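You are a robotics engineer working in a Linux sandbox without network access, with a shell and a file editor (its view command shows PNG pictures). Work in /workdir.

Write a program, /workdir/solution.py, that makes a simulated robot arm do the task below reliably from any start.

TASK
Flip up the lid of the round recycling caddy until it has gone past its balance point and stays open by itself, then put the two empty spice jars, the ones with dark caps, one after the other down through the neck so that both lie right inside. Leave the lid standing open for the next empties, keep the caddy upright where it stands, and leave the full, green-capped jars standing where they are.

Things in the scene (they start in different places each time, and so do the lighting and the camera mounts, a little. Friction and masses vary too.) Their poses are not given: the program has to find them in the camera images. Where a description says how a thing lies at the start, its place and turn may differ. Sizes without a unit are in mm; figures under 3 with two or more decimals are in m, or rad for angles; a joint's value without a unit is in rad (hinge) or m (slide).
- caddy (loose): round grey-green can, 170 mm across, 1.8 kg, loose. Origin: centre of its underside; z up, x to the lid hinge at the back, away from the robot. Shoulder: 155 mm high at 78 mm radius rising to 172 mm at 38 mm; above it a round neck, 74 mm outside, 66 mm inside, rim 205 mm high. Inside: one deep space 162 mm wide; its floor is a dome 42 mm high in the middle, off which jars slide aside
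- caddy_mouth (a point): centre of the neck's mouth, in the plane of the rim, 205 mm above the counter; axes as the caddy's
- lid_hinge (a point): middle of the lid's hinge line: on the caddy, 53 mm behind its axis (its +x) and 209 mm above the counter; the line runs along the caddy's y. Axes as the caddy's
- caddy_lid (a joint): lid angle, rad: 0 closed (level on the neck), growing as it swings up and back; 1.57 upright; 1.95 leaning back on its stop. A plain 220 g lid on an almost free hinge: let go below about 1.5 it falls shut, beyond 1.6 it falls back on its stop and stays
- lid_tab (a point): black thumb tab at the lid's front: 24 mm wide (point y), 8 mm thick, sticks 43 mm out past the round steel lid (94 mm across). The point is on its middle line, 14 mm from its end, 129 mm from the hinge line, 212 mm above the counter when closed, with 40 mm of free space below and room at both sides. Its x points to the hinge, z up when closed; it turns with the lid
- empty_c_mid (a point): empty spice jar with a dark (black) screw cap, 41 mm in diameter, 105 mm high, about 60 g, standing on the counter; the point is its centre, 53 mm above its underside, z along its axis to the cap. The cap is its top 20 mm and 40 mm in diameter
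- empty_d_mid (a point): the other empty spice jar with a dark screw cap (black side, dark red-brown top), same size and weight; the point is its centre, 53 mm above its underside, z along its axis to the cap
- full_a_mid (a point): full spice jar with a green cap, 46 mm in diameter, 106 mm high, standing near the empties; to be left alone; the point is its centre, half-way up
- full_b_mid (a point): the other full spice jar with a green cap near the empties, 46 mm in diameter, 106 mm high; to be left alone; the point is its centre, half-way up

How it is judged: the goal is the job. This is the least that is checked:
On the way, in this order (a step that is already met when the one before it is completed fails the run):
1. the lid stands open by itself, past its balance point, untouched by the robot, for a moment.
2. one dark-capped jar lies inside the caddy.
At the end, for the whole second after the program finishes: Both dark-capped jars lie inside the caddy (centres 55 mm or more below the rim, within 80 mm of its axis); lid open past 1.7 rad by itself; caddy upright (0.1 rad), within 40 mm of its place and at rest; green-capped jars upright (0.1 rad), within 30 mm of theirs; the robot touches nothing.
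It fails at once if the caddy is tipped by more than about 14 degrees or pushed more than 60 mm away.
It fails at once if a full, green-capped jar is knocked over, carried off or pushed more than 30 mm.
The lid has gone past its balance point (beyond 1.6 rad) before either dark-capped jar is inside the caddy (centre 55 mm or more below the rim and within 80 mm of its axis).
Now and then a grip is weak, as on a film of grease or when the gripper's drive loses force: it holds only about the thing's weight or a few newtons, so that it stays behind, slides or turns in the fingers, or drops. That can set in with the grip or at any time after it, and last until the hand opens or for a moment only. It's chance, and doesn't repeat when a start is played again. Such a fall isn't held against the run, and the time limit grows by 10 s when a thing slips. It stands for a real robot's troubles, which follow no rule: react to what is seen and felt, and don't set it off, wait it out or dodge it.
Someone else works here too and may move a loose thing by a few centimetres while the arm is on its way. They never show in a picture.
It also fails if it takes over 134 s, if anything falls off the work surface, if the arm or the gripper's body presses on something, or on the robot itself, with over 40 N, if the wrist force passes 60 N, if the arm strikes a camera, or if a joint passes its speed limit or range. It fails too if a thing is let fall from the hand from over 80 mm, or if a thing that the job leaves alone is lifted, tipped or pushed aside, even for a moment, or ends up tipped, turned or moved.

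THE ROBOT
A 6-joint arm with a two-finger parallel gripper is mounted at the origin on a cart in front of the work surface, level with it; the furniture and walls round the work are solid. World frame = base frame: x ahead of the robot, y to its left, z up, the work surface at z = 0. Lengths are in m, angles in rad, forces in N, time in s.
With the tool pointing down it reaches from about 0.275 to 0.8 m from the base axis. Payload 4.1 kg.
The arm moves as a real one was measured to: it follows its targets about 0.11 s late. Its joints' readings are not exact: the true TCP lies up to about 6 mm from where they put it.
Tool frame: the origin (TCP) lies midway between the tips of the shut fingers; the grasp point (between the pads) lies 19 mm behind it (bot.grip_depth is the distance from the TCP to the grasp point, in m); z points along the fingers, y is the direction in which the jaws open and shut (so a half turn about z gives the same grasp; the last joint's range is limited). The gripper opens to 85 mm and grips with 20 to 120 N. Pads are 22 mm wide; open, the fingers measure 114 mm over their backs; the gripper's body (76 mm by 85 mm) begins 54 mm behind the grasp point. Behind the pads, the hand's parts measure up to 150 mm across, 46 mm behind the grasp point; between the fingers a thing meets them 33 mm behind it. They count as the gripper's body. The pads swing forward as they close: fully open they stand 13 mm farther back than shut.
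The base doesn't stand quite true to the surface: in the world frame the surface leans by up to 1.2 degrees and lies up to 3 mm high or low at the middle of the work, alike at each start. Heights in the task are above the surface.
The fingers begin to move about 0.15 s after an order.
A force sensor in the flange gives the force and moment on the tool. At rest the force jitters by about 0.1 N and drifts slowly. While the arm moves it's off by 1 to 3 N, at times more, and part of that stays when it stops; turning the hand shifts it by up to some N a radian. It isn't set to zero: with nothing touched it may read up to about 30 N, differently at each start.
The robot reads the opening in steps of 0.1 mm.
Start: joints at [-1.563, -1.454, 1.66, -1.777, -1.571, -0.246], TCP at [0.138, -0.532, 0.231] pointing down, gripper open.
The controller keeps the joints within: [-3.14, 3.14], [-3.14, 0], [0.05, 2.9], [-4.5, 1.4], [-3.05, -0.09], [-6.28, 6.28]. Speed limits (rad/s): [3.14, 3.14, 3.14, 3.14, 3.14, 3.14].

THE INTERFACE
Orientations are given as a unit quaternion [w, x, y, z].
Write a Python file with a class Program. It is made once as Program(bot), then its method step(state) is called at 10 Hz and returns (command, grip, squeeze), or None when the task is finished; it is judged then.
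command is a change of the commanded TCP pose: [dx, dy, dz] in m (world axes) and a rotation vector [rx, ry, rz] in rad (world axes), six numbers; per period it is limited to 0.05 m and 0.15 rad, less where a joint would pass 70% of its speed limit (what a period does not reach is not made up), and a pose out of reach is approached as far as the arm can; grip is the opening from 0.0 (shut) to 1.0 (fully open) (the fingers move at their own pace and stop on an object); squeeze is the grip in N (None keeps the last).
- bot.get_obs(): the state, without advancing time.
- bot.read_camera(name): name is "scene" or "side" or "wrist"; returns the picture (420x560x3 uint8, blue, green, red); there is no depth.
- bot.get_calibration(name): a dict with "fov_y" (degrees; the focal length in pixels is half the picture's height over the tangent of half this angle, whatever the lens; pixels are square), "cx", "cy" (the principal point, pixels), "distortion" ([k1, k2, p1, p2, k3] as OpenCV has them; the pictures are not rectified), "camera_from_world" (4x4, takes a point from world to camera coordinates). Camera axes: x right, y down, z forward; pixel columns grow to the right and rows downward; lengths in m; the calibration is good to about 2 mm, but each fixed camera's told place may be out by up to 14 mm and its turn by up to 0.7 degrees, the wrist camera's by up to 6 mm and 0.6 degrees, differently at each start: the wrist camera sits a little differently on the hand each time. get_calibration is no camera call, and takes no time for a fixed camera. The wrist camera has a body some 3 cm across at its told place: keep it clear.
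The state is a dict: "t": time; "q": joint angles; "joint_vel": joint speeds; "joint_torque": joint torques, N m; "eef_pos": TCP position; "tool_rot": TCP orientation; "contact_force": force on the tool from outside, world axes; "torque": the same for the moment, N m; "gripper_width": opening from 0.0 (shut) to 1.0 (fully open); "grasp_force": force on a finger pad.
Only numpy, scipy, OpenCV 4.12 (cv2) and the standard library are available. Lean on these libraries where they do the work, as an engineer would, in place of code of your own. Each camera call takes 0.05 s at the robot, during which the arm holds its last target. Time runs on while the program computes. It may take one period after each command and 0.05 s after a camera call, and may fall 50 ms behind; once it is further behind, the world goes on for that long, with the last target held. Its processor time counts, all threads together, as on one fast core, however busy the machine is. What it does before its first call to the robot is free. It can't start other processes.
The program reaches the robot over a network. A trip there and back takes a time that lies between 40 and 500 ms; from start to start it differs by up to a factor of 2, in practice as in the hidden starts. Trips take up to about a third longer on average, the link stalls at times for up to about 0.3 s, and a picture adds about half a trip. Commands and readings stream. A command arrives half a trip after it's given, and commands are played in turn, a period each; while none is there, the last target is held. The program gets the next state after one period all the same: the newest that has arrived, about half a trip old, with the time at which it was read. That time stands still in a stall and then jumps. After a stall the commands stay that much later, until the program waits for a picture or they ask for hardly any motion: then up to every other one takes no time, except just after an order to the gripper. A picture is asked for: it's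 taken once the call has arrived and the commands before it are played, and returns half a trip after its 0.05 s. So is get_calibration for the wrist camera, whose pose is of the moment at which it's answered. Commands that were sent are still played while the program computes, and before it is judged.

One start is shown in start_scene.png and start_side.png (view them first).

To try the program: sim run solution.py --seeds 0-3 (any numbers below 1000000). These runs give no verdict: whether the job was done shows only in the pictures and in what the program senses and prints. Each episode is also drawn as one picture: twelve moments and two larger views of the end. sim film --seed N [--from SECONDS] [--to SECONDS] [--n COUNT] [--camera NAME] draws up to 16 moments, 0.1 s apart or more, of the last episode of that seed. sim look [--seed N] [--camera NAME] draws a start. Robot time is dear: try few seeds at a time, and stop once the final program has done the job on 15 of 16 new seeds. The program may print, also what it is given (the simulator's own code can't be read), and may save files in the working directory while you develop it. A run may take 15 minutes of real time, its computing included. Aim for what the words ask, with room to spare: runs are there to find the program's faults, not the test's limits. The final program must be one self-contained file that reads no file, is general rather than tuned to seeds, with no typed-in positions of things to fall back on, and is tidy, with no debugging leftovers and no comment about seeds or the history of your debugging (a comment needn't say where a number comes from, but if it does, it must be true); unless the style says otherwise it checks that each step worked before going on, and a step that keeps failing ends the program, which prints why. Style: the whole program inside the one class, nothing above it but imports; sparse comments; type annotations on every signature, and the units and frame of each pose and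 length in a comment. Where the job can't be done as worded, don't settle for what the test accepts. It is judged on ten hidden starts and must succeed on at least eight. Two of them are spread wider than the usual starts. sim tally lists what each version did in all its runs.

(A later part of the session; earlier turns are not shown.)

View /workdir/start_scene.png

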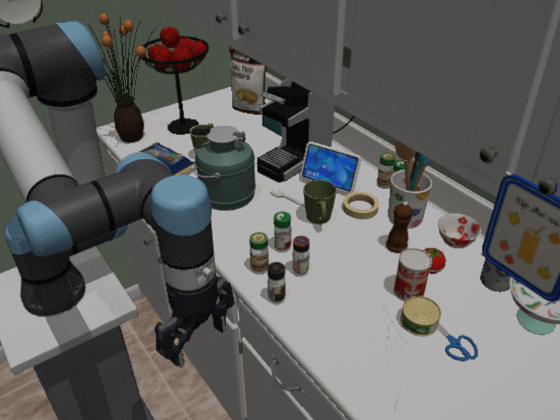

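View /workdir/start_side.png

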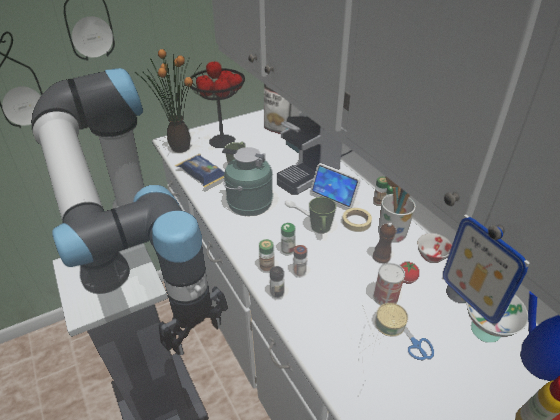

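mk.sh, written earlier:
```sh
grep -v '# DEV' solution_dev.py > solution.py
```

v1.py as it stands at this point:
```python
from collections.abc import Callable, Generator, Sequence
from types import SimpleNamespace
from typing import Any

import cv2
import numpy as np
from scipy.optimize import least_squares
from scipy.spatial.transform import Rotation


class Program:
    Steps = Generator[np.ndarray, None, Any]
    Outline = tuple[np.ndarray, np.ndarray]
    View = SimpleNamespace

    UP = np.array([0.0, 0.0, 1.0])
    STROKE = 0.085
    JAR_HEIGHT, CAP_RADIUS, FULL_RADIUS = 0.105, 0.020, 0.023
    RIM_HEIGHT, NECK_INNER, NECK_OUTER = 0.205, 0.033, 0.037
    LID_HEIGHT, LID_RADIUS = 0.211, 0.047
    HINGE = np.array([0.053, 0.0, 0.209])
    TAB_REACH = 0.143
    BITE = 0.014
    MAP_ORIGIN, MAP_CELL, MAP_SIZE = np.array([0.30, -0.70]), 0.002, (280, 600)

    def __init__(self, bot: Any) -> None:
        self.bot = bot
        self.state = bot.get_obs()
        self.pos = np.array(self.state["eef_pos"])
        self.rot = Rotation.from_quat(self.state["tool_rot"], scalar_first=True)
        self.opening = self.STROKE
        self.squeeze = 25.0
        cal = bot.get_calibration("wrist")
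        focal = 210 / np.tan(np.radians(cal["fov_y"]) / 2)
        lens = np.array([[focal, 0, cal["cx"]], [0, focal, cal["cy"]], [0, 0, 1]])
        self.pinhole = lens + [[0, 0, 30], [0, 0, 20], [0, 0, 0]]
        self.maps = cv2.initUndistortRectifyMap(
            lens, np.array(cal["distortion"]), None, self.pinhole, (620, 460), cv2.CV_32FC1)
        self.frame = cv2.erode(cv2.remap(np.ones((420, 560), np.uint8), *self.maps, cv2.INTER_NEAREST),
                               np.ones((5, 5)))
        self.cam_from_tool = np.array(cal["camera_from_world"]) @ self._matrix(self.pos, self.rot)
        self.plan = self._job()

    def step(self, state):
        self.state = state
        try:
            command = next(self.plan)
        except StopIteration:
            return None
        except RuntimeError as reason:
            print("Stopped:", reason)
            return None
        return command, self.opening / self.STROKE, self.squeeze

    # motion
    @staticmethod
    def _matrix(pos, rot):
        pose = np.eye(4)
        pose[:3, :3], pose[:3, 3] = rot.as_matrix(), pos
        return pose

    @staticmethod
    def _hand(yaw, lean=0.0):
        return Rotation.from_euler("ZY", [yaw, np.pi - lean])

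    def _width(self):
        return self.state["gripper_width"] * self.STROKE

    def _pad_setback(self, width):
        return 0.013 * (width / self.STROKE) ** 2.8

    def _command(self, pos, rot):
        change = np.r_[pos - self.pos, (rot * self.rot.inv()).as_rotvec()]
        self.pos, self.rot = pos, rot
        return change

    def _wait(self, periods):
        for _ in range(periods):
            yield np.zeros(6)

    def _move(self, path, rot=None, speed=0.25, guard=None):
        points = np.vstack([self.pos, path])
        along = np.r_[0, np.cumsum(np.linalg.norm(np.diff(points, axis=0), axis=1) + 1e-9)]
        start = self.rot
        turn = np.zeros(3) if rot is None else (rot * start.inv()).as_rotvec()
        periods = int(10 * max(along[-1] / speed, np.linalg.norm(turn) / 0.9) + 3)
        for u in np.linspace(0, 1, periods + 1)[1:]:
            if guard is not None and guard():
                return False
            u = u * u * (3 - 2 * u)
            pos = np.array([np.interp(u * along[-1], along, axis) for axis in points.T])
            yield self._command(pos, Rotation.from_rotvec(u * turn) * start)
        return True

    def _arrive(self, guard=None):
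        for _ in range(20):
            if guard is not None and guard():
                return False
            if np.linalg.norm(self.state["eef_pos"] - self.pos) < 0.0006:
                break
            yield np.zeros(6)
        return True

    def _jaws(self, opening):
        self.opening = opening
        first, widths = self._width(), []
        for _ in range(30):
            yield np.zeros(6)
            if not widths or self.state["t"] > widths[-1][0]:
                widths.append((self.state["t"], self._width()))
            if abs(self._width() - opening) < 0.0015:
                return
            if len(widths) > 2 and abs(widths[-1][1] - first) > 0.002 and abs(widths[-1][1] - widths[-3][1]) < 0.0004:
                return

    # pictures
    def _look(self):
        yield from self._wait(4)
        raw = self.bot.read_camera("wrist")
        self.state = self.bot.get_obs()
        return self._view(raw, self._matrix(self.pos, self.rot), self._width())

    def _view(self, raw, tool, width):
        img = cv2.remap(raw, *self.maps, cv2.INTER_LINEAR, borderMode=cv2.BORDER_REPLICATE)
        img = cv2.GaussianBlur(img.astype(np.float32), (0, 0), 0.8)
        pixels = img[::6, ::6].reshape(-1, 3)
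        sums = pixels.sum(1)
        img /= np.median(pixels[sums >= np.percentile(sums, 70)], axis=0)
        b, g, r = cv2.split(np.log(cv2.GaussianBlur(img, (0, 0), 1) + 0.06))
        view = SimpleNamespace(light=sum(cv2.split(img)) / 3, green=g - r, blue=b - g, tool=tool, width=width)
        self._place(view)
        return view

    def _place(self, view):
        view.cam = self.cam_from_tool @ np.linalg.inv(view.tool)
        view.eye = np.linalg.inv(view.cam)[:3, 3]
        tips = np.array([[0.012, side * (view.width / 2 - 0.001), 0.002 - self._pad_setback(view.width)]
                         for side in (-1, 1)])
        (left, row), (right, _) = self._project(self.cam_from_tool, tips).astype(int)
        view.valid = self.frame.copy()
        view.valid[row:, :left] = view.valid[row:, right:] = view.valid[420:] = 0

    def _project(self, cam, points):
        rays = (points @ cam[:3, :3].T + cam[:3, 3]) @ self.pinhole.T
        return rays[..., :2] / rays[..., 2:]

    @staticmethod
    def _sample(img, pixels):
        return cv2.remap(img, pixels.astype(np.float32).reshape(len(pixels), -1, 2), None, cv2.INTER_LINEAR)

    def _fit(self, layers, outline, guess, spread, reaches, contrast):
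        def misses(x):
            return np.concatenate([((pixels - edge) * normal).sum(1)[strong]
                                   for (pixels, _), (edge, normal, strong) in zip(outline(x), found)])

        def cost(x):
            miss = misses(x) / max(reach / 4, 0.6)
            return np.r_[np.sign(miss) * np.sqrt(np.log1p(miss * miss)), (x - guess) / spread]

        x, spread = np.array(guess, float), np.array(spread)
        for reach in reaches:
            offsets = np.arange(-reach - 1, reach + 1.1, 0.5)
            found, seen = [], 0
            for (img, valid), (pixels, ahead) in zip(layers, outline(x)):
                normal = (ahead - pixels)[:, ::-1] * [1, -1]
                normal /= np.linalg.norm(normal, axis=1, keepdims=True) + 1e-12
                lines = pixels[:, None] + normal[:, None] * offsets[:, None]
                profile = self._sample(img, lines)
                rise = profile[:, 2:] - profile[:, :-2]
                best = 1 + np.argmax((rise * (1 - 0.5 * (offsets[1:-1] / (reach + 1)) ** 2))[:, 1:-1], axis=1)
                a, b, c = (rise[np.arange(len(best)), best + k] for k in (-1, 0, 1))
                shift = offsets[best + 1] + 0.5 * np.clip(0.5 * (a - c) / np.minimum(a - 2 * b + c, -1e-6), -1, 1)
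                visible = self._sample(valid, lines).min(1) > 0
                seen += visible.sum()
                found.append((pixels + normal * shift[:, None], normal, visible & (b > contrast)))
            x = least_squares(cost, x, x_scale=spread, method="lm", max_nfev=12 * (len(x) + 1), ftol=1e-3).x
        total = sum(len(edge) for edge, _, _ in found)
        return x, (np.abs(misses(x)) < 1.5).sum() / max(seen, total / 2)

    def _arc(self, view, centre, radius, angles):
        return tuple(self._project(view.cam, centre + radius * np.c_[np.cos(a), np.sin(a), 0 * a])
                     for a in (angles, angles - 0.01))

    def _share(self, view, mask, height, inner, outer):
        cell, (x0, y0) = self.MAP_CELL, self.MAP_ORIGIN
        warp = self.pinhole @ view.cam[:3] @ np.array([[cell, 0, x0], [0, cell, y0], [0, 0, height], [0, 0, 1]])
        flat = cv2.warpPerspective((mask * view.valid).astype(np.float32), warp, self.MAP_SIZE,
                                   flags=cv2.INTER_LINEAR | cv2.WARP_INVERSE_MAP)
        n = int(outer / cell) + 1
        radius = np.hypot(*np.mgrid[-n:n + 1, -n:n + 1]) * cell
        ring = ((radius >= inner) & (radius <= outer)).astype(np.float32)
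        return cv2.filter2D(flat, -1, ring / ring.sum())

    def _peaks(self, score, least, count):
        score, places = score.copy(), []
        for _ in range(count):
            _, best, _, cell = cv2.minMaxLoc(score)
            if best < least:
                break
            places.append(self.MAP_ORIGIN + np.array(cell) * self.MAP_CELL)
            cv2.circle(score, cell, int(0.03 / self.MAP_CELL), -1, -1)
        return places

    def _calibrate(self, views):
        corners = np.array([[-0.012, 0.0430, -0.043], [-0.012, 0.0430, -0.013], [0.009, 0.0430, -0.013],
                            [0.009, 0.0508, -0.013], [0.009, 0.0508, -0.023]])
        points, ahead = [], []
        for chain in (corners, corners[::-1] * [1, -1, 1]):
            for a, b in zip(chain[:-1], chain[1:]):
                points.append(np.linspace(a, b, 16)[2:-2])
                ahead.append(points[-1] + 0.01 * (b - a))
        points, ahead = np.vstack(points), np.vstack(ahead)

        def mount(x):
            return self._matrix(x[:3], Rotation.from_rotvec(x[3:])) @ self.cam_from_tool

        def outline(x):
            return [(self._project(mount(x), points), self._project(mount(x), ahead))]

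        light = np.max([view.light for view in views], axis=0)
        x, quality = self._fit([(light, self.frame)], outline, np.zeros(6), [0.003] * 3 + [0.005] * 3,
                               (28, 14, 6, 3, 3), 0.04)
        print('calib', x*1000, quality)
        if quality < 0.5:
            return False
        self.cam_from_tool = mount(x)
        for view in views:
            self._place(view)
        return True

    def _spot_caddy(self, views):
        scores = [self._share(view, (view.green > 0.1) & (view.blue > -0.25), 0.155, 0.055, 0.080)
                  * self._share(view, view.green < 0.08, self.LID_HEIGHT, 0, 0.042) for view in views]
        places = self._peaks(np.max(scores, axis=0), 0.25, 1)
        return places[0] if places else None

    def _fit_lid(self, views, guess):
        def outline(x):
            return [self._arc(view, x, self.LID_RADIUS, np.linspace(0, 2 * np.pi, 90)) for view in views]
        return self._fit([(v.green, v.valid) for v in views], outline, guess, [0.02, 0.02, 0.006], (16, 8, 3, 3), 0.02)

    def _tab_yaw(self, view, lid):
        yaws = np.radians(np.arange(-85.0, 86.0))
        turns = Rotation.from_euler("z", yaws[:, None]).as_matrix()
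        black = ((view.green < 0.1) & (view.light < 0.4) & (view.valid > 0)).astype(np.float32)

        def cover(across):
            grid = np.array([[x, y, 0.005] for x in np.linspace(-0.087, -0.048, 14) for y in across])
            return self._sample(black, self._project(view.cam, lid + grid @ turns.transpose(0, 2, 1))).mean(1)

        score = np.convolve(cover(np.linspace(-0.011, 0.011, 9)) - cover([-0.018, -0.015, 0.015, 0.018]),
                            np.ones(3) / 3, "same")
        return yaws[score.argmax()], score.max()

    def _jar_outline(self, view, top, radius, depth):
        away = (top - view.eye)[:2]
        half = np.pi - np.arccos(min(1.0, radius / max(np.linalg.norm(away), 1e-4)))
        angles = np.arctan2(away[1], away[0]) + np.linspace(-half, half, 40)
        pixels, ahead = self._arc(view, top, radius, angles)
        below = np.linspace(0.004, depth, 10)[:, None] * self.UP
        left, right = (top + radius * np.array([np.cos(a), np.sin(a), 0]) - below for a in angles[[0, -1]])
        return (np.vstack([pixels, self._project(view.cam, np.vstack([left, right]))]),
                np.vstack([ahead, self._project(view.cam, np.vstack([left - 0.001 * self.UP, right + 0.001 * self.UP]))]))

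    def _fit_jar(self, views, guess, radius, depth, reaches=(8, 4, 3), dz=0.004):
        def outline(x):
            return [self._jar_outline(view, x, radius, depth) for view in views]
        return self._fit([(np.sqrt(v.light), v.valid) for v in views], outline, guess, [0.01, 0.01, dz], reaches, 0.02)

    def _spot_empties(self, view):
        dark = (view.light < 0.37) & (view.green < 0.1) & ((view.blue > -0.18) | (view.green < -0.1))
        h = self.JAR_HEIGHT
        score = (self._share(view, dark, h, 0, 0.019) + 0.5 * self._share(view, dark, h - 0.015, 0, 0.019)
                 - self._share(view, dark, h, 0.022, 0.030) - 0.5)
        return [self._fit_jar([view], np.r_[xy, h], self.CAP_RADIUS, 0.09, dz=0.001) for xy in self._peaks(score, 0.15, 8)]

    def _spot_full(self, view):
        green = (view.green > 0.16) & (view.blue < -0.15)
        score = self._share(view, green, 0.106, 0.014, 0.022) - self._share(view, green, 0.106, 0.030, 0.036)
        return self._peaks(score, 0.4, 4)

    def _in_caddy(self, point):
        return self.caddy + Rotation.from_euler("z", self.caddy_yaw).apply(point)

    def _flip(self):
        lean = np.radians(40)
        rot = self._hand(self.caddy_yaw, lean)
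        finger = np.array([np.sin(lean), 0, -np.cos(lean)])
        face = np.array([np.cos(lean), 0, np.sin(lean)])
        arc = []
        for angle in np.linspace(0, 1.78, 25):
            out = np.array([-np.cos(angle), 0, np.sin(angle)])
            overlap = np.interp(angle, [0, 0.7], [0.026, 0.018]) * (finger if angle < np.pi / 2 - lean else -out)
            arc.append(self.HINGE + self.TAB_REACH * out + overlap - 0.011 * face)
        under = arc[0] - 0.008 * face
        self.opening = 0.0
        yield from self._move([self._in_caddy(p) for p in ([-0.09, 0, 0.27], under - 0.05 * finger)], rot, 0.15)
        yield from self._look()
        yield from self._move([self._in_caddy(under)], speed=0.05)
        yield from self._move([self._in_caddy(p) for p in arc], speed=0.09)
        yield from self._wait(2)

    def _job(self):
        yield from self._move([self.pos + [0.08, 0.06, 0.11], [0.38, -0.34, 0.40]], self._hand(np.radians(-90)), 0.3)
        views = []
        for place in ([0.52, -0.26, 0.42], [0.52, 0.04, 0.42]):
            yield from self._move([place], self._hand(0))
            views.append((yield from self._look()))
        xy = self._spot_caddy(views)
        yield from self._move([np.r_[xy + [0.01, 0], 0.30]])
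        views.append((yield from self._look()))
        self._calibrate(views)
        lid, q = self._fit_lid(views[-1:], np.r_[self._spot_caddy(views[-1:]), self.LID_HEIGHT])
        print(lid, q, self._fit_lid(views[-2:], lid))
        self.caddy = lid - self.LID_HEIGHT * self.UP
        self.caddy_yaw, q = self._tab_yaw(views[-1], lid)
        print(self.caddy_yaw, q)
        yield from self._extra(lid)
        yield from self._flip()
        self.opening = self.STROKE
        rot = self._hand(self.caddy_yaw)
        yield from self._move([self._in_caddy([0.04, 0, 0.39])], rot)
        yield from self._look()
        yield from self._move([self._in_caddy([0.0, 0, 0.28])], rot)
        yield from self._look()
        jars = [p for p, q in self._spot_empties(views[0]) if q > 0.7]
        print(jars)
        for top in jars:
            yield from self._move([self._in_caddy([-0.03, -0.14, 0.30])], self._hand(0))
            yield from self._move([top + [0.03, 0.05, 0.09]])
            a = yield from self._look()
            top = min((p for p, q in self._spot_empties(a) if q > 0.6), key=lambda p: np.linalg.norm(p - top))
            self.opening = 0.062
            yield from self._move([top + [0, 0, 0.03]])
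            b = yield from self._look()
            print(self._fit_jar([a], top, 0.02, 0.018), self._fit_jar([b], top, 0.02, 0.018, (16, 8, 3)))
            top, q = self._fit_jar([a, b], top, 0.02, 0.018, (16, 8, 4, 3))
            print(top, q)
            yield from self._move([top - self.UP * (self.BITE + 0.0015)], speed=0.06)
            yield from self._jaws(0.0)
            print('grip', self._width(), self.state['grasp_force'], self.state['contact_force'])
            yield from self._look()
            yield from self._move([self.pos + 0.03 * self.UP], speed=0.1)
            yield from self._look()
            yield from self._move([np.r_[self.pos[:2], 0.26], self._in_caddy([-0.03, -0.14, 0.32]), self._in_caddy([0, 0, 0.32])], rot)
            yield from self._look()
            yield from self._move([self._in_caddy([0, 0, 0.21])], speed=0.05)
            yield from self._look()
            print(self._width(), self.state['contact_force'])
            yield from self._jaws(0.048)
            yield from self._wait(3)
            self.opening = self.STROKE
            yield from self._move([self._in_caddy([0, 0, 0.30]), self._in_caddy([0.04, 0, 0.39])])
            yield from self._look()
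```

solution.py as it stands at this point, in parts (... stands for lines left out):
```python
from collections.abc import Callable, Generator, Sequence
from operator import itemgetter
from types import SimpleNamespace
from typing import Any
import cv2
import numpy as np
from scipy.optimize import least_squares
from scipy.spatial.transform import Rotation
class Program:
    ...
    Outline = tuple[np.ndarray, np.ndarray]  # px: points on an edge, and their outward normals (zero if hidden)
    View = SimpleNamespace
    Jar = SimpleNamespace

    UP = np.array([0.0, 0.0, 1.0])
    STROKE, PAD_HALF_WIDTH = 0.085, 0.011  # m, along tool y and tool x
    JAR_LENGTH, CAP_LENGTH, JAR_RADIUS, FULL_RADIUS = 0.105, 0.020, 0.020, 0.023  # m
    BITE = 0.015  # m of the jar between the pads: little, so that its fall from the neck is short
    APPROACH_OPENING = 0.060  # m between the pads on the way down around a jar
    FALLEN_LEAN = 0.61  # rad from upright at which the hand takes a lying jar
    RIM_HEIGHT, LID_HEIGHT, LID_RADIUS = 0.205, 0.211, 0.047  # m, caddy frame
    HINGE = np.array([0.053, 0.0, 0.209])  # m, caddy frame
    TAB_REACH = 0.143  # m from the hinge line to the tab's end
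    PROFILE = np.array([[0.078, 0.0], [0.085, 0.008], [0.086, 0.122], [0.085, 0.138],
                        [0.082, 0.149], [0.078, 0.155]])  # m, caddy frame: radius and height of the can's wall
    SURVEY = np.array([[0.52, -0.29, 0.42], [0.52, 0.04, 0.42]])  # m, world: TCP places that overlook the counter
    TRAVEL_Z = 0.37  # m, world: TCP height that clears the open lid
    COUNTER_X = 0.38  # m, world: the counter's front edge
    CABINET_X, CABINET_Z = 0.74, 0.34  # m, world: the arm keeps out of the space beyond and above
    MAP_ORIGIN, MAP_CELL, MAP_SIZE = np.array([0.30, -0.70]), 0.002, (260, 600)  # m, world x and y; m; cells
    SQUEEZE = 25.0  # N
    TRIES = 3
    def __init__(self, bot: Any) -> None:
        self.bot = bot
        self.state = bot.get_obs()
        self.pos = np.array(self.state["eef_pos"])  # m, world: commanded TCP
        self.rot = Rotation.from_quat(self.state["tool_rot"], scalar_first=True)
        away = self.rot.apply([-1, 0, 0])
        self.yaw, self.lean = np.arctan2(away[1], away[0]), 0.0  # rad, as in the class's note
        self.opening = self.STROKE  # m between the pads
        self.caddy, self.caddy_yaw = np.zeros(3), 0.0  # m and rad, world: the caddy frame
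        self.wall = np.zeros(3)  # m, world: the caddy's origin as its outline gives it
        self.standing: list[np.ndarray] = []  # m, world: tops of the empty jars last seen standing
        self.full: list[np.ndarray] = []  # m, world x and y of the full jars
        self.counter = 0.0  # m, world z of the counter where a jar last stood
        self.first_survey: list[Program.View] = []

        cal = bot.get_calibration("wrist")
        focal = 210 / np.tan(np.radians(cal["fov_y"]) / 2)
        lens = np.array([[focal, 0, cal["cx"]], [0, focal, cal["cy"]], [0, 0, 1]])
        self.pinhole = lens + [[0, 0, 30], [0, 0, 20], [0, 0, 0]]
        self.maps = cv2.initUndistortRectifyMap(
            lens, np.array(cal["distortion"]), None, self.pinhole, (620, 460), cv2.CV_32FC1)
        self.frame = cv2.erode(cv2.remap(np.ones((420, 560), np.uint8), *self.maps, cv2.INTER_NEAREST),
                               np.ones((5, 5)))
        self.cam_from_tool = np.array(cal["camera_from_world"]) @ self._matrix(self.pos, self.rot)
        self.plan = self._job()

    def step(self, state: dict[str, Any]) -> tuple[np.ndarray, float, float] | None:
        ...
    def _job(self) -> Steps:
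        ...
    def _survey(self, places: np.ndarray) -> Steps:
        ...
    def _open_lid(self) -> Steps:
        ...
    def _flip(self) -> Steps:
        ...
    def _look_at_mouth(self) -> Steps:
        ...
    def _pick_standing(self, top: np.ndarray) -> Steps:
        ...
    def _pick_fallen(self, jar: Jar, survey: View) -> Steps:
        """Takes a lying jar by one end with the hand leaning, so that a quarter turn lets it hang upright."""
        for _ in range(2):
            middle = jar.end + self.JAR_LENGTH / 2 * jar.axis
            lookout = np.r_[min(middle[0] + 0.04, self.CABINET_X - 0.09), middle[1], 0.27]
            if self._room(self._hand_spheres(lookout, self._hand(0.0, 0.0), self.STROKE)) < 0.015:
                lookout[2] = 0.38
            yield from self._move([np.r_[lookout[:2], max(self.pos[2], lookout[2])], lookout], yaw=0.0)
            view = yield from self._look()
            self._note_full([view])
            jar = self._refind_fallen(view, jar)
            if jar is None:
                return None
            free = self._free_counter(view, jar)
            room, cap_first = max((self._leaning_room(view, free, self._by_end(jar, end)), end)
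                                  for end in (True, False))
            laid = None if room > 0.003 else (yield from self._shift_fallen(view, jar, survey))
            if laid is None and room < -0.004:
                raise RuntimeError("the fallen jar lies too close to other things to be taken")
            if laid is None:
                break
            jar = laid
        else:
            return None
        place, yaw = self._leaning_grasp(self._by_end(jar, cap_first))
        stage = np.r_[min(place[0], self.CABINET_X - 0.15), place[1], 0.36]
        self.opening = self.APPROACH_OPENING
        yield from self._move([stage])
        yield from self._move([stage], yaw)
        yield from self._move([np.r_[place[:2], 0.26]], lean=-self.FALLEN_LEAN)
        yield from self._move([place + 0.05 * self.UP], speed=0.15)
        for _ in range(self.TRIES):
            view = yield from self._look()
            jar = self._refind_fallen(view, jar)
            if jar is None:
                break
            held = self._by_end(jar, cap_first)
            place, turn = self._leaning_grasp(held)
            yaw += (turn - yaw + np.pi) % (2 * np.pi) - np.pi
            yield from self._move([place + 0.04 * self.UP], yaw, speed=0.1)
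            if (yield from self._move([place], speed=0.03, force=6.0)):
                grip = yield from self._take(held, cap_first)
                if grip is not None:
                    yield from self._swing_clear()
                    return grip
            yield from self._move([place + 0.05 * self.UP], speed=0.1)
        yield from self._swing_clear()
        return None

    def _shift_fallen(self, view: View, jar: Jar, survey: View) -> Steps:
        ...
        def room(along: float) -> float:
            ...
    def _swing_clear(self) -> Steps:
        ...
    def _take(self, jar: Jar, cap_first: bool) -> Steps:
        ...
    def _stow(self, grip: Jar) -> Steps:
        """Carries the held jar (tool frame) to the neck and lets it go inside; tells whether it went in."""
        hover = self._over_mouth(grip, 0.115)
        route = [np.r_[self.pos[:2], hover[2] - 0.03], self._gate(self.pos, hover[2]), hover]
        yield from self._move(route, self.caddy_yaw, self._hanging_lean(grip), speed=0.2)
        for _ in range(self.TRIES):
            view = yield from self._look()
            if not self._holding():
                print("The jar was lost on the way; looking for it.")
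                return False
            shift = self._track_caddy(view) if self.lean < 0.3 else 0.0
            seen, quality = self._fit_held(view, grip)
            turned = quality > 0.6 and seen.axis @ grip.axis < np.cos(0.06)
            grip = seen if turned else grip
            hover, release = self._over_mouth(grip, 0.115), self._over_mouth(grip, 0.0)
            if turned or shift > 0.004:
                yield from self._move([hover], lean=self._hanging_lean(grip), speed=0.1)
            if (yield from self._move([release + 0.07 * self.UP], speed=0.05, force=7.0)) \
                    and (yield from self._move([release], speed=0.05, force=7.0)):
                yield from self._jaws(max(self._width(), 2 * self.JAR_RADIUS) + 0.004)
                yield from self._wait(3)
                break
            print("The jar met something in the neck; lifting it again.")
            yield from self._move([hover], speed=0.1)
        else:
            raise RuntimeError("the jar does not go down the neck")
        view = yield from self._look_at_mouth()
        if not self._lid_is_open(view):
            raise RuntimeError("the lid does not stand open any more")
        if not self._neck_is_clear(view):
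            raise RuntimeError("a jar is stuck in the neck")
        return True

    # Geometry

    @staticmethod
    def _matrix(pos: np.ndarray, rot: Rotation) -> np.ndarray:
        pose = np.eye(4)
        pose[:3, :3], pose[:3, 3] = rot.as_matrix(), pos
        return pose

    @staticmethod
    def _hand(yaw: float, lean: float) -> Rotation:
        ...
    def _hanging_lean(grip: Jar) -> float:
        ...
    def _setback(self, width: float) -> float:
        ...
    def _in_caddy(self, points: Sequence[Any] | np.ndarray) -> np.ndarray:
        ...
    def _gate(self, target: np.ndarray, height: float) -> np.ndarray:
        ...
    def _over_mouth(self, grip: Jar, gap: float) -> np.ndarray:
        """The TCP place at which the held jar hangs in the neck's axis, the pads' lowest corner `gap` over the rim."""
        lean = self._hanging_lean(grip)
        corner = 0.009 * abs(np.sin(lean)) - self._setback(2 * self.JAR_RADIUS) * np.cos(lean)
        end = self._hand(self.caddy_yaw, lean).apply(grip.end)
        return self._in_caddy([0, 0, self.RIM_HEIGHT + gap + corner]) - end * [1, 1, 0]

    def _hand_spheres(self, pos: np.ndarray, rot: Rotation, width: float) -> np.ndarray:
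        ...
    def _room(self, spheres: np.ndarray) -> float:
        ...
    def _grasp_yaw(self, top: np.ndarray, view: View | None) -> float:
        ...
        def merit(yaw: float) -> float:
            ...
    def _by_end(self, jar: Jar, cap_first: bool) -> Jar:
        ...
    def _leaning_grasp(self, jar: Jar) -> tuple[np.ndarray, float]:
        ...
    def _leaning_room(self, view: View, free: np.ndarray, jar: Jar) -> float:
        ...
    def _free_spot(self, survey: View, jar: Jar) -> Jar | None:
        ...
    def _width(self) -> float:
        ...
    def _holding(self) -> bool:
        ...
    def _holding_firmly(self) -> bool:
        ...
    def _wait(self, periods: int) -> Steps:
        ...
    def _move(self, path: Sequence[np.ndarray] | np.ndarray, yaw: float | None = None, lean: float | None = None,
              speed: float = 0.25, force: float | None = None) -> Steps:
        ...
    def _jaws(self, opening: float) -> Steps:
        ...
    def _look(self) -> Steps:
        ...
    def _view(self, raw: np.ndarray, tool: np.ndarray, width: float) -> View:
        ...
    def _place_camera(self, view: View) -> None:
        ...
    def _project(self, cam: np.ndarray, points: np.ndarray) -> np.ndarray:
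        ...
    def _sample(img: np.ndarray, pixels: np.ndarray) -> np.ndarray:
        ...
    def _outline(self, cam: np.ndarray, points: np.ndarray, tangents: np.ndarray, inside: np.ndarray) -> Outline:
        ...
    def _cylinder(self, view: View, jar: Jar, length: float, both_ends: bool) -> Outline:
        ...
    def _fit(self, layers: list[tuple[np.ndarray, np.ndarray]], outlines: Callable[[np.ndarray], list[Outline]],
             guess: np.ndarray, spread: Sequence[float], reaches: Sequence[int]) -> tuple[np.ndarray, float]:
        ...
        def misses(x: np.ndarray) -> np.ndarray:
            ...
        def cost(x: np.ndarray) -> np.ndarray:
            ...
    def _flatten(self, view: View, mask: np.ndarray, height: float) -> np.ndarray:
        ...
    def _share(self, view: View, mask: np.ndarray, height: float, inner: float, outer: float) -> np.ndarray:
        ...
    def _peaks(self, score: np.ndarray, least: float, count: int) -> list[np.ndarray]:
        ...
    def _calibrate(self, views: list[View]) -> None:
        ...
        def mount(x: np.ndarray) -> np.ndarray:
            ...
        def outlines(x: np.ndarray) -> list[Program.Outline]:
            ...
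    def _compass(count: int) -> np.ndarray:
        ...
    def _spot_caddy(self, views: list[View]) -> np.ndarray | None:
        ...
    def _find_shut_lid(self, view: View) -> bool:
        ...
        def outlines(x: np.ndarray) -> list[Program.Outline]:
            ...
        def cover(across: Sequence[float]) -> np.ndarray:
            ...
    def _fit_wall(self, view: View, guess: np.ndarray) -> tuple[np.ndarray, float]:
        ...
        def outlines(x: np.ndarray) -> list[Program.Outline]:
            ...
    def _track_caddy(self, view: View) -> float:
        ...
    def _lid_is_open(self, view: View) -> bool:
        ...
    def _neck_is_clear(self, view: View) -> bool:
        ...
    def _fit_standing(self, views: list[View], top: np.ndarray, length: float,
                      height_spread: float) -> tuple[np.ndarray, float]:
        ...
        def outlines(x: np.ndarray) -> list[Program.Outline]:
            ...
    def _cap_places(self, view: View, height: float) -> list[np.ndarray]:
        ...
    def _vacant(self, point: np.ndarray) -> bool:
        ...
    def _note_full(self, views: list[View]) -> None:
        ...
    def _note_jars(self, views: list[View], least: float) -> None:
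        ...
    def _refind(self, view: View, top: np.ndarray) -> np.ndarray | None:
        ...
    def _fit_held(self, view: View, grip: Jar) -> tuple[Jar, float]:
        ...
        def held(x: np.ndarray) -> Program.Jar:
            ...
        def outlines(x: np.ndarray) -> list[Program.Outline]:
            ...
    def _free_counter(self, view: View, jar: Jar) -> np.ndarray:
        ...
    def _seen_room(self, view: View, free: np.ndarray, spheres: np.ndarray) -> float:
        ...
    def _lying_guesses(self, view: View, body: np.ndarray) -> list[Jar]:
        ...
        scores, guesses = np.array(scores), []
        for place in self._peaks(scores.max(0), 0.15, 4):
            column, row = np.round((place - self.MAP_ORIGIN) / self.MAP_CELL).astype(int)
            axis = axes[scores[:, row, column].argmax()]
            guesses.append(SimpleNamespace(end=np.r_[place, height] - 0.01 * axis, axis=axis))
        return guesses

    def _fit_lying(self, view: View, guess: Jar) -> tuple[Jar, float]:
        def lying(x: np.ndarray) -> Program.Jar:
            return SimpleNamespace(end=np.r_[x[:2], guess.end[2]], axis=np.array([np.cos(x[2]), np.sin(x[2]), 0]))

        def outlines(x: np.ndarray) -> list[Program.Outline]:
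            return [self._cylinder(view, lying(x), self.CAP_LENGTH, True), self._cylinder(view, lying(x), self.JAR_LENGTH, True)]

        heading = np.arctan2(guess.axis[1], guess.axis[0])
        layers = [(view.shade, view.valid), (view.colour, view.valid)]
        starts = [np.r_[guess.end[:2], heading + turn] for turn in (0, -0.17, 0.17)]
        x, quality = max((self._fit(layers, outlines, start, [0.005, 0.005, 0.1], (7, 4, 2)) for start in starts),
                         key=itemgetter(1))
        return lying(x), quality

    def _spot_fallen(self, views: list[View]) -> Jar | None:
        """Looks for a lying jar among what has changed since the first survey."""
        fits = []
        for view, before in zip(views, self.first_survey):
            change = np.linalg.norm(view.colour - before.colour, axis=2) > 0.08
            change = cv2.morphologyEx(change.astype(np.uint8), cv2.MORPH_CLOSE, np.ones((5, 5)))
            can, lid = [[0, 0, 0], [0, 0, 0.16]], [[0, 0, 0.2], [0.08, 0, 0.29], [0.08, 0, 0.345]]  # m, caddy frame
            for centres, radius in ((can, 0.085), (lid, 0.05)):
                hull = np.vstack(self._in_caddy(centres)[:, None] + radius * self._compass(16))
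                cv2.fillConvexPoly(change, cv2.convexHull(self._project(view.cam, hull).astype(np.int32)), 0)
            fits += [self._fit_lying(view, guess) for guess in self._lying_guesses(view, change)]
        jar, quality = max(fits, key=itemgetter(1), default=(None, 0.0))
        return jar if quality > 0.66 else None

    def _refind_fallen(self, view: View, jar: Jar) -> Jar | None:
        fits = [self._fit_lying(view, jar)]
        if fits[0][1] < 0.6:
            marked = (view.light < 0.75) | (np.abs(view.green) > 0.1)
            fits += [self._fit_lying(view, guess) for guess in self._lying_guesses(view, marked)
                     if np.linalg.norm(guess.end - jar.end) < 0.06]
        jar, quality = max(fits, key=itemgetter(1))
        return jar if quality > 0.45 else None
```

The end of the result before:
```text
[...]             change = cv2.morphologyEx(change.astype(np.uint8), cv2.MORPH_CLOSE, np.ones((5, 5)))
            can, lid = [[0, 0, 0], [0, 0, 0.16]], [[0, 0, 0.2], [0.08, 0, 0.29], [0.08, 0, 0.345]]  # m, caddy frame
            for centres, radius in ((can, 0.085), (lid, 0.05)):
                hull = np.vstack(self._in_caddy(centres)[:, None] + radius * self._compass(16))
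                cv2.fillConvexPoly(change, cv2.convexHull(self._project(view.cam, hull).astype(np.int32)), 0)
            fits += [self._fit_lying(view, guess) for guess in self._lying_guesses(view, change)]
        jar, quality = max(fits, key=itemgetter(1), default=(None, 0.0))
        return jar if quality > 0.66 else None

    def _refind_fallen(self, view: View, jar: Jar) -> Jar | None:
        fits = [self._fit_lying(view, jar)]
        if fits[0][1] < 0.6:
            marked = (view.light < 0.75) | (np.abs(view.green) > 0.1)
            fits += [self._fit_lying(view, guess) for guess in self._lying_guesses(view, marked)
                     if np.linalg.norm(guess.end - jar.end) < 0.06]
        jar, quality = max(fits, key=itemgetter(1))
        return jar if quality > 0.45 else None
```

```bash
cd /workdir; python - <<'E'
s=open('solution_dev.py').read()
def rep(a,b):
    global s
    assert s.count(a)==1,(s.count(a),a); s=s.replace(a,b)
rep("BITE = 0.015","BITE = 0.014")
rep("self._over_mouth(grip, 0.0)","self._over_mouth(grip, -0.001)")
rep("corner = 0.009 * abs","corner = 0.010 * abs")
rep("return jar if quality > 0.66 else None","return jar if quality > 0.7 else None")
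rep("""            jar = self._refind_fallen(view, jar)
            if jar is None:
                return None""","""            jar = self._refind_fallen(view, jar, 0.65)
            if jar is None:
                return None""")
rep("self._refind_fallen(view, jar)\n","self._refind_fallen(view, jar, 0.5)\n")
rep("def _refind_fallen(self, view: View, jar: Jar)","def _refind_fallen(self, view: View, jar: Jar, least: float)")
rep("if fits[0][1] < 0.6:\n            marked","if fits[0][1] < least + 0.1:\n            marked")
rep("return jar if quality > 0.45 else None","return jar if quality > least else None")
rep("return [self._cylinder(view, lying(x), self.CAP_LENGTH, True), self._cylinder(view, lying(x), self.JAR_LENGTH, True)]",
    "return [self._cylinder(view, lying(x), length, True) for length in (self.CAP_LENGTH, self.JAR_LENGTH)]")
rep('''    def _fit_lying(self, view: View, guess: Jar) -> tuple[Jar, float]:
''','''    def _fit_lying(self, view: View, guess: Jar) -> tuple[Jar, float]:
        """Fits a lying jar's place (m, world x and y) and heading (rad)."""
''')
rep('''    def _matrix(pos: np.ndarray, rot: Rotation) -> np.ndarray:
''','''    def _matrix(pos: np.ndarray, rot: Rotation) -> np.ndarray:
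''')
rep("""self.cam_from_tool = np.array(cal["camera_from_world"]) @ self._matrix(self.pos, self.rot)""","""self.cam_from_tool = np.array(cal["camera_from_world"]) @ self._matrix(self.pos, self.rot)  # 4x4, m""")
open('solution_dev.py','w').write(s)
E
sh mk.sh; awk 'length>120{print FNR": "$0}' solution.py; sed -n 238,500p solution.py; sim run solution.py --seeds 200-207 | grep -v drawn
```

```text
                break
            held = self._by_end(jar, cap_first)
            place, turn = self._leaning_grasp(held)
            yaw += (turn - yaw + np.pi) % (2 * np.pi) - np.pi
            yield from self._move([place + 0.04 * self.UP], yaw, speed=0.1)
            if (yield from self._move([place], speed=0.03, force=6.0)):
                grip = yield from self._take(held, cap_first)
                if grip is not None:
                    yield from self._swing_clear()
                    return grip
            yield from self._move([place + 0.05 * self.UP], speed=0.1)
        yield from self._swing_clear()
        return None

    def _shift_fallen(self, view: View, jar: Jar, survey: View) -> Steps:
        """Lays a hemmed-in jar down where a leaning hand has room; returns where it should now lie, or None."""
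        free, yaw = self._free_counter(view, jar), np.arctan(jar.axis[1] / (jar.axis[0] + 1e-9))
        low = (0.011 - self.JAR_RADIUS) * self.UP

        def room(along: float) -> float:
            spheres = self._hand_spheres(jar.end + along * jar.axis + low, self._hand(yaw, 0.0), self.APPROACH_OPENING)
            return min(self._room(spheres), self._room(spheres + [0, 0, 0.1, 0]),
                       self._seen_room(view, free, spheres[:2]) + 0.005, 0.01) - 0.02 * abs(along - 0.05)

        along = max(np.linspace(0.01, 0.09, 9), key=room)
        spot = self._free_spot(survey, jar)
        if room(along) < -0.003 or spot is None:
            return None
        print("The fallen jar is hemmed in; laying it somewhere freer.")
        laid = self._by_end(spot, jar.axis[0] > 0)
        start, goal = (pose.end + along * pose.axis + low for pose in (jar, laid))
        self.opening = self.APPROACH_OPENING
        yield from self._move([np.r_[start[:2], self.pos[2]], np.r_[start[:2], 0.2]], yaw)
        yield from self._move([start + 0.04 * self.UP], speed=0.15)
        if (yield from self._move([start], speed=0.03, force=6.0)):
            yield from self._jaws(0.0)
        if self._holding():
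            yield from self._move([np.r_[start[:2], 0.14]], speed=0.12)
            yield from self._move([np.r_[goal[:2], 0.14]], yaw=0.0, speed=0.15)
            yield from self._move([goal + 0.03 * self.UP], speed=0.12)
            yield from self._move([goal + 0.002 * self.UP], speed=0.03, force=4.0)
            jar = laid
        yield from self._jaws(self.APPROACH_OPENING)
        yield from self._move([np.r_[self.pos[:2], 0.25]])
        return jar

    def _swing_clear(self) -> Steps:
        """Rises from a leaning grasp and turns the hand back where neither caddy nor cabinet is in the way."""
        side = np.sign(self.pos[1] - self.caddy[1])
        stage = np.array([self.SURVEY[0, 0], self.caddy[1] + side * max(0.25, abs(self.pos[1] - self.caddy[1])), 0.33])
        yield from self._move([np.r_[self.pos[:2], 0.26]], speed=0.15)
        yield from self._move([stage], lean=0.0, speed=0.15)
        yield from self._move([stage], yaw=self.caddy_yaw)

    def _take(self, jar: Jar, cap_first: bool) -> Steps:
        """Closes on the jar and lifts it a little; a jar that does not follow is put back and let go."""
        opening, place, to_tool = self.opening, self.pos, self.rot.inv()
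        grip = SimpleNamespace(end=to_tool.apply(jar.end - place) * [1, 0, 1], axis=to_tool.apply(jar.axis),
                               cap_first=cap_first)
        yield from self._jaws(0.0)
        if self._holding_firmly():
            yield from self._move([place + 0.015 * self.UP], speed=0.08)
            seen, quality = self._fit_held((yield from self._look()), grip)
            slide = (seen.end - grip.end) @ grip.axis
            if self._holding_firmly() and quality > 0.4 and abs(slide) < 0.004 and seen.axis @ grip.axis > np.cos(0.12):
                return grip
            if self._holding() and quality > 0.5:
                rest = place + np.clip(0.002 - slide * jar.axis[2], 0.002, 0.015) * self.UP
                yield from self._move([rest], speed=0.02, force=4.0)
        print("The grip was weak or the jar slipped; gripping again.")
        yield from self._jaws(opening)
        return None

    def _stow(self, grip: Jar) -> Steps:
        """Carries the held jar (tool frame) to the neck and lets it go inside; tells whether it went in."""
        hover = self._over_mouth(grip, 0.115)
        route = [np.r_[self.pos[:2], hover[2] - 0.03], self._gate(self.pos, hover[2]), hover]
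        yield from self._move(route, self.caddy_yaw, self._hanging_lean(grip), speed=0.2)
        for _ in range(self.TRIES):
            view = yield from self._look()
            if not self._holding():
                print("The jar was lost on the way; looking for it.")
                return False
            shift = self._track_caddy(view) if self.lean < 0.3 else 0.0
            seen, quality = self._fit_held(view, grip)
            turned = quality > 0.6 and seen.axis @ grip.axis < np.cos(0.06)
            grip = seen if turned else grip
            hover, release = self._over_mouth(grip, 0.115), self._over_mouth(grip, -0.001)
            if turned or shift > 0.004:
                yield from self._move([hover], lean=self._hanging_lean(grip), speed=0.1)
            if (yield from self._move([release + 0.07 * self.UP], speed=0.05, force=7.0)) \
                    and (yield from self._move([release], speed=0.05, force=7.0)):
                yield from self._jaws(max(self._width(), 2 * self.JAR_RADIUS) + 0.004)
                yield from self._wait(3)
                break
            print("The jar met something in the neck; lifting it again.")
            yield from self._move([hover], speed=0.1)
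        else:
            raise RuntimeError("the jar does not go down the neck")
        view = yield from self._look_at_mouth()
        if not self._lid_is_open(view):
            raise RuntimeError("the lid does not stand open any more")
        if not self._neck_is_clear(view):
            raise RuntimeError("a jar is stuck in the neck")
        return True

    # Geometry

    @staticmethod
    def _matrix(pos: np.ndarray, rot: Rotation) -> np.ndarray:
        pose = np.eye(4)
        pose[:3, :3], pose[:3, 3] = rot.as_matrix(), pos
        return pose

    @staticmethod
    def _hand(yaw: float, lean: float) -> Rotation:
        return Rotation.from_euler("ZY", [yaw, np.pi - lean])

    @staticmethod
    def _hanging_lean(grip: Jar) -> float:
        return float(np.arctan2(grip.axis[0], grip.axis[2]))

    def _setback(self, width: float) -> float:
        """How far the fingertips stand behind the TCP at this opening (m, tool z)."""
        return 0.013 * (max(width, 0.0) / self.STROKE) ** 2.8

    def _in_caddy(self, points: Sequence[Any] | np.ndarray) -> np.ndarray:
        """Points (m) from the caddy frame to the world frame."""
        return self.caddy + Rotation.from_euler("z", self.caddy_yaw).apply(points)

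    def _gate(self, target: np.ndarray, height: float) -> np.ndarray:
        """A place beside the caddy from which both its mouth and the target are reached clear of the open lid."""
        side = np.sign(Rotation.from_euler("z", -self.caddy_yaw).apply(target - self.caddy)[1])
        return np.r_[self._in_caddy([-0.01, 0.13 * side, 0])[:2], height]

    def _over_mouth(self, grip: Jar, gap: float) -> np.ndarray:
        """The TCP place at which the held jar hangs in the neck's axis, the pads' lowest corner `gap` over the rim."""
        lean = self._hanging_lean(grip)
        corner = 0.010 * abs(np.sin(lean)) - self._setback(2 * self.JAR_RADIUS) * np.cos(lean)
        end = self._hand(self.caddy_yaw, lean).apply(grip.end)
        return self._in_caddy([0, 0, self.RIM_HEIGHT + gap + corner]) - end * [1, 1, 0]

    def _hand_spheres(self, pos: np.ndarray, rot: Rotation, width: float) -> np.ndarray:
        """Spheres (world x, y, z and radius) that stand for the hand, camera and wrist joints; fingertips first."""
        half = width / 2
        fingers = [[0, side * (half + out), z, radius]  # m, tool frame
                   for out, z, radius in ((0.005, -0.012, 0.011), (0.007, -0.032, 0.013),
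                                          (0.012, -0.065, 0.022), (0.012, -0.090, 0.022)) for side in (-1, 1)]
        spheres = np.array(fingers + [[0, 0, -0.115, 0.047], [0, 0, -0.16, 0.047], [0.082, 0, -0.143, 0.028],
                                      [0, 0, -0.21, 0.05], [0, 0, -0.273, 0.065]])
        spheres[:, :3] = pos + rot.apply(spheres[:, :3])
        wrist = spheres[-1, :3]
        swing = np.arctan2(wrist[1], wrist[0]) - np.arcsin(min(1.0, 0.133 / np.linalg.norm(wrist[:2])))
        across = np.array([-np.sin(swing), np.cos(swing), 0])
        back = np.cross(across, rot.apply(self.UP))
        joint = wrist + 0.1 * back / np.linalg.norm(back)
        return np.vstack([spheres, np.r_[joint, 0.055], np.r_[joint - 0.127 * across, 0.06]])

    def _room(self, spheres: np.ndarray) -> float:
        """Least gap (m) between the spheres and the caddy, its open lid, the standing jars and the cabinet."""
        posts = [[*xy, self.FULL_RADIUS, 0.107] for xy in self.full]  # m, world: x, y, radius, top
        posts += [[*top[:2], self.JAR_RADIUS, 0.107] for top in self.standing]
        for x, y, radius, top in ((0, 0, 0.092, 0.16), (0, 0, 0.05, 0.215), (0.07, 0.028, 0.025, 0.30),
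                                  (0.07, -0.028, 0.025, 0.30), (0.095, 0, 0.022, 0.348)):  # m, caddy frame
            posts.append([*self._in_caddy([x, y, 0])[:2], radius, top])
        posts = np.array(posts + [[0, 0, 0.08, 0.23]])  # the arm's own shoulder
        beside = np.linalg.norm(spheres[:, None, :2] - posts[:, :2], axis=2) - posts[:, 2]
        over = spheres[:, None, 2] - posts[:, 3]
        beside = np.c_[beside, self.CABINET_X - spheres[:, 0]]
        over = np.c_[over, self.CABINET_Z - spheres[:, 2]]
        gap = np.hypot(beside.clip(0), over.clip(0)) + np.maximum(beside, over).clip(max=0)
        return float((gap - spheres[:, 3:]).min())

    def _grasp_yaw(self, top: np.ndarray, view: View | None) -> float:
        """The yaw (rad) that leaves the hand most room around a standing jar's top (m, world)."""
        free = None if view is None else self._free_counter(view, SimpleNamespace(end=top, axis=-self.UP))

        def merit(yaw: float) -> float:
            spheres = self._hand_spheres(top - 0.015 * self.UP, self._hand(yaw, 0.0), self.APPROACH_OPENING)
            room = min(self._room(spheres), self._room(spheres + [0, 0, 0.08, 0]), 0.018)
            seen = 0.0 if free is None else min(self._seen_room(view, free, spheres[:2]), 0.006)
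            return room + 0.3 * seen - 0.002 * abs(yaw - (0.0 if view is None else self.yaw))

        return max(np.radians(np.arange(-100, 101, 10)), key=merit)

    def _by_end(self, jar: Jar, cap_first: bool) -> Jar:
        return jar if cap_first else SimpleNamespace(end=jar.end + self.JAR_LENGTH * jar.axis, axis=-jar.axis)

    def _leaning_grasp(self, jar: Jar) -> tuple[np.ndarray, float]:
        """TCP place and yaw that put the pads' leading corner on a lying jar's axis, a bite from its end."""
        yaw = (np.arctan2(-jar.axis[1], -jar.axis[0]) + 2.4) % (2 * np.pi) - 2.4  # within the last joint's range
        corner = [self.PAD_HALF_WIDTH, 0, -self._setback(2 * self.JAR_RADIUS)]  # m, tool frame
        target = jar.end + (self.BITE + 0.002) * jar.axis + 0.002 * self.UP
        return target - self._hand(yaw, -self.FALLEN_LEAN).apply(corner), float(yaw)

    def _leaning_room(self, view: View, free: np.ndarray, jar: Jar) -> float:
        """Least gap (m) around the hand on its way down to a leaning grasp of this end of a lying jar."""
        place, yaw = self._leaning_grasp(jar)
        spheres = self._hand_spheres(place, self._hand(yaw, -self.FALLEN_LEAN), self.APPROACH_OPENING)
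        on_counter = spheres[:9][spheres[:9, 0] > self.COUNTER_X + 0.03]
        return min(*(self._room(spheres + [0, 0, lift, 0]) for lift in (0.0, 0.08, 0.16, 0.24)),
                   self._seen_room(view, free, on_counter) + 0.008 if len(on_counter) else 1.0)

    def _free_spot(self, survey: View, jar: Jar) -> Jar | None:
        """A place to lay the jar along world x, near to where it is and with room all around."""
        free, ahead, spots = self._free_counter(survey, jar), np.array([1.0, 0, 0]), []
        for x in np.arange(self.COUNTER_X + 0.08, self.CABINET_X - 0.16, 0.03):
            for y in survey.eye[1] + np.arange(-0.27, 0.2, 0.02):
                spot = SimpleNamespace(end=np.array([x, y, jar.end[2]]), axis=ahead)
                bed = np.array([[x + along, y, 0.03, 0.045] for along in (0.02, 0.05, 0.085)])
                room = min(self._room(bed + [0, 0, 0.04, 0.015]), self._seen_room(survey, free, bed))
                if room > 0:
                    room = min(room + 0.01, self._leaning_room(survey, free, spot), 0.025)
                    spots.append((room - 0.03 * np.linalg.norm(spot.end - jar.end), room, spot))
        _, room, spot = max(spots, key=itemgetter(0), default=(0.0, 0.0, None))
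        return spot if room > 0.006 else None

    # Motion

    def _width(self) -> float:
        return self.state["gripper_width"] * self.STROKE

    def _holding(self) -> bool:
        return abs(self._width() - 2 * self.JAR_RADIUS) < 0.005

    def _holding_firmly(self) -> bool:
        return self._holding() and self.state["grasp_force"] > self.SQUEEZE / 2

    def _wait(self, periods: int) -> Steps:
        for _ in range(periods):
            yield np.zeros(6)

    def _move(self, path: Sequence[np.ndarray] | np.ndarray, yaw: float | None = None, lean: float | None = None,
              speed: float = 0.25, force: float | None = None) -> Steps:
        """Takes the TCP along the path (world) at a mean speed in m/s; False if it met more than `force`."""
        points = np.vstack([self.pos, path])
        along = np.r_[0, np.cumsum(np.linalg.norm(np.diff(points, axis=0), axis=1) + 1e-9)]
        angles = np.array([self.yaw, self.lean])
        turn = np.array([self.yaw if yaw is None else yaw, self.lean if lean is None else lean]) - angles
        periods = int(10 * max(along[-1] / speed, np.linalg.norm(turn / [0.8, 0.62])) + 3)
        rest = self.state["contact_force"]
        for k in range(1, periods + (1 if force is None else 12)):
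            if force is not None and np.linalg.norm(self.state["contact_force"] - rest) > force:
                back = self.state["eef_pos"] - self.pos
                back *= min(1.0, 0.03 / max(np.linalg.norm(back), 1e-6))
                self.pos = self.pos + back
                yield np.r_[back, 0, 0, 0]
                return False
            if k > periods and np.linalg.norm(self.state["eef_pos"] - self.pos) < 0.001:
                break
            u = min(k / periods, 1.0)
            u = u * u * (3 - 2 * u)
            pos = np.array([np.interp(u * along[-1], along, axis) for axis in points.T])
            self.yaw, self.lean = angles + u * turn
            rot = self._hand(self.yaw, self.lean)
            change = np.r_[pos - self.pos, (rot * self.rot.inv()).as_rotvec()]
            self.pos, self.rot = pos, rot
            yield change
        return True

    def _jaws(self, opening: float) -> Steps:
        """Orders an opening (m) and waits until the fingers have reached it or press on something."""
        self.opening = opening
seed 200: ran (58.59 s, 1.05 s of it while the program computed)
  peaks (forces smoothed over 0.04 s; joint_speed as a share of its limit): {'wrist_N': 4.08, 'joint_speed': 0.46}
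  printed:
    Done: the lid stands open and both empty jars are inside.
seed 201: ran (59.69 s, 1.02 s of it while the program computed)
  peaks (forces smoothed over 0.04 s; joint_speed as a share of its limit): {'wrist_N': 2.87, 'joint_speed': 0.46}
  printed:
    Done: the lid stands open and both empty jars are inside.
seed 202: ran (63.36 s, 1.11 s of it while the program computed)
  peaks (forces smoothed over 0.04 s; joint_speed as a share of its limit): {'wrist_N': 3.56, 'joint_speed': 0.46}
  printed:
    Done: the lid stands open and both empty jars are inside.
seed 203: ran (75.33 s, 1.55 s of it while the program computed)
  peaks (forces smoothed over 0.04 s; joint_speed as a share of its limit): {'wrist_N': 3.22, 'joint_speed': 0.46}; upsets: ['empty_c was moved 23 mm at 24.7 s']
  printed:
    The grip was weak or the jar slipped; gripping again.
    The grip was weak or the jar slipped; gripping again.
    Done: the lid stands open and both empty jars are inside.
seed 204: ran (58.97 s, 0.88 s of it while the program computed)
  peaks (forces smoothed over 0.04 s; joint_speed as a share of its limit): {'wrist_N': 3.55, 'joint_speed': 0.46}
  printed:
    Done: the lid stands open and both empty jars are inside.
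seed 205: ran (59.2 s, 0.92 s of it while the program computed)
  peaks (forces smoothed over 0.04 s; joint_speed as a share of its limit): {'wrist_N': 3.52, 'joint_speed': 0.46}; upsets: ['empty_c was moved 21 mm at 40.7 s']
  printed:
    Done: the lid stands open and both empty jars are inside.
seed 206: ran (27.02 s, 0.12 s of it while the program computed)
  peaks (forces smoothed over 0.04 s; joint_speed as a share of its limit): {'wrist_N': 1.67, 'joint_speed': 0.46}
  printed:
    Stopped: the lid could not be found or did not stay open
seed 207: ran (63.93 s, 0.96 s of it while the program computed)
  peaks (forces smoothed over 0.04 s; joint_speed as a share of its limit): {'wrist_N': 3.36, 'joint_speed': 0.46}; upsets: ['empty_c was moved 16 mm at 22.4 s']
  printed:
    Done: the lid stands open and both empty jars are inside.
8 run
```

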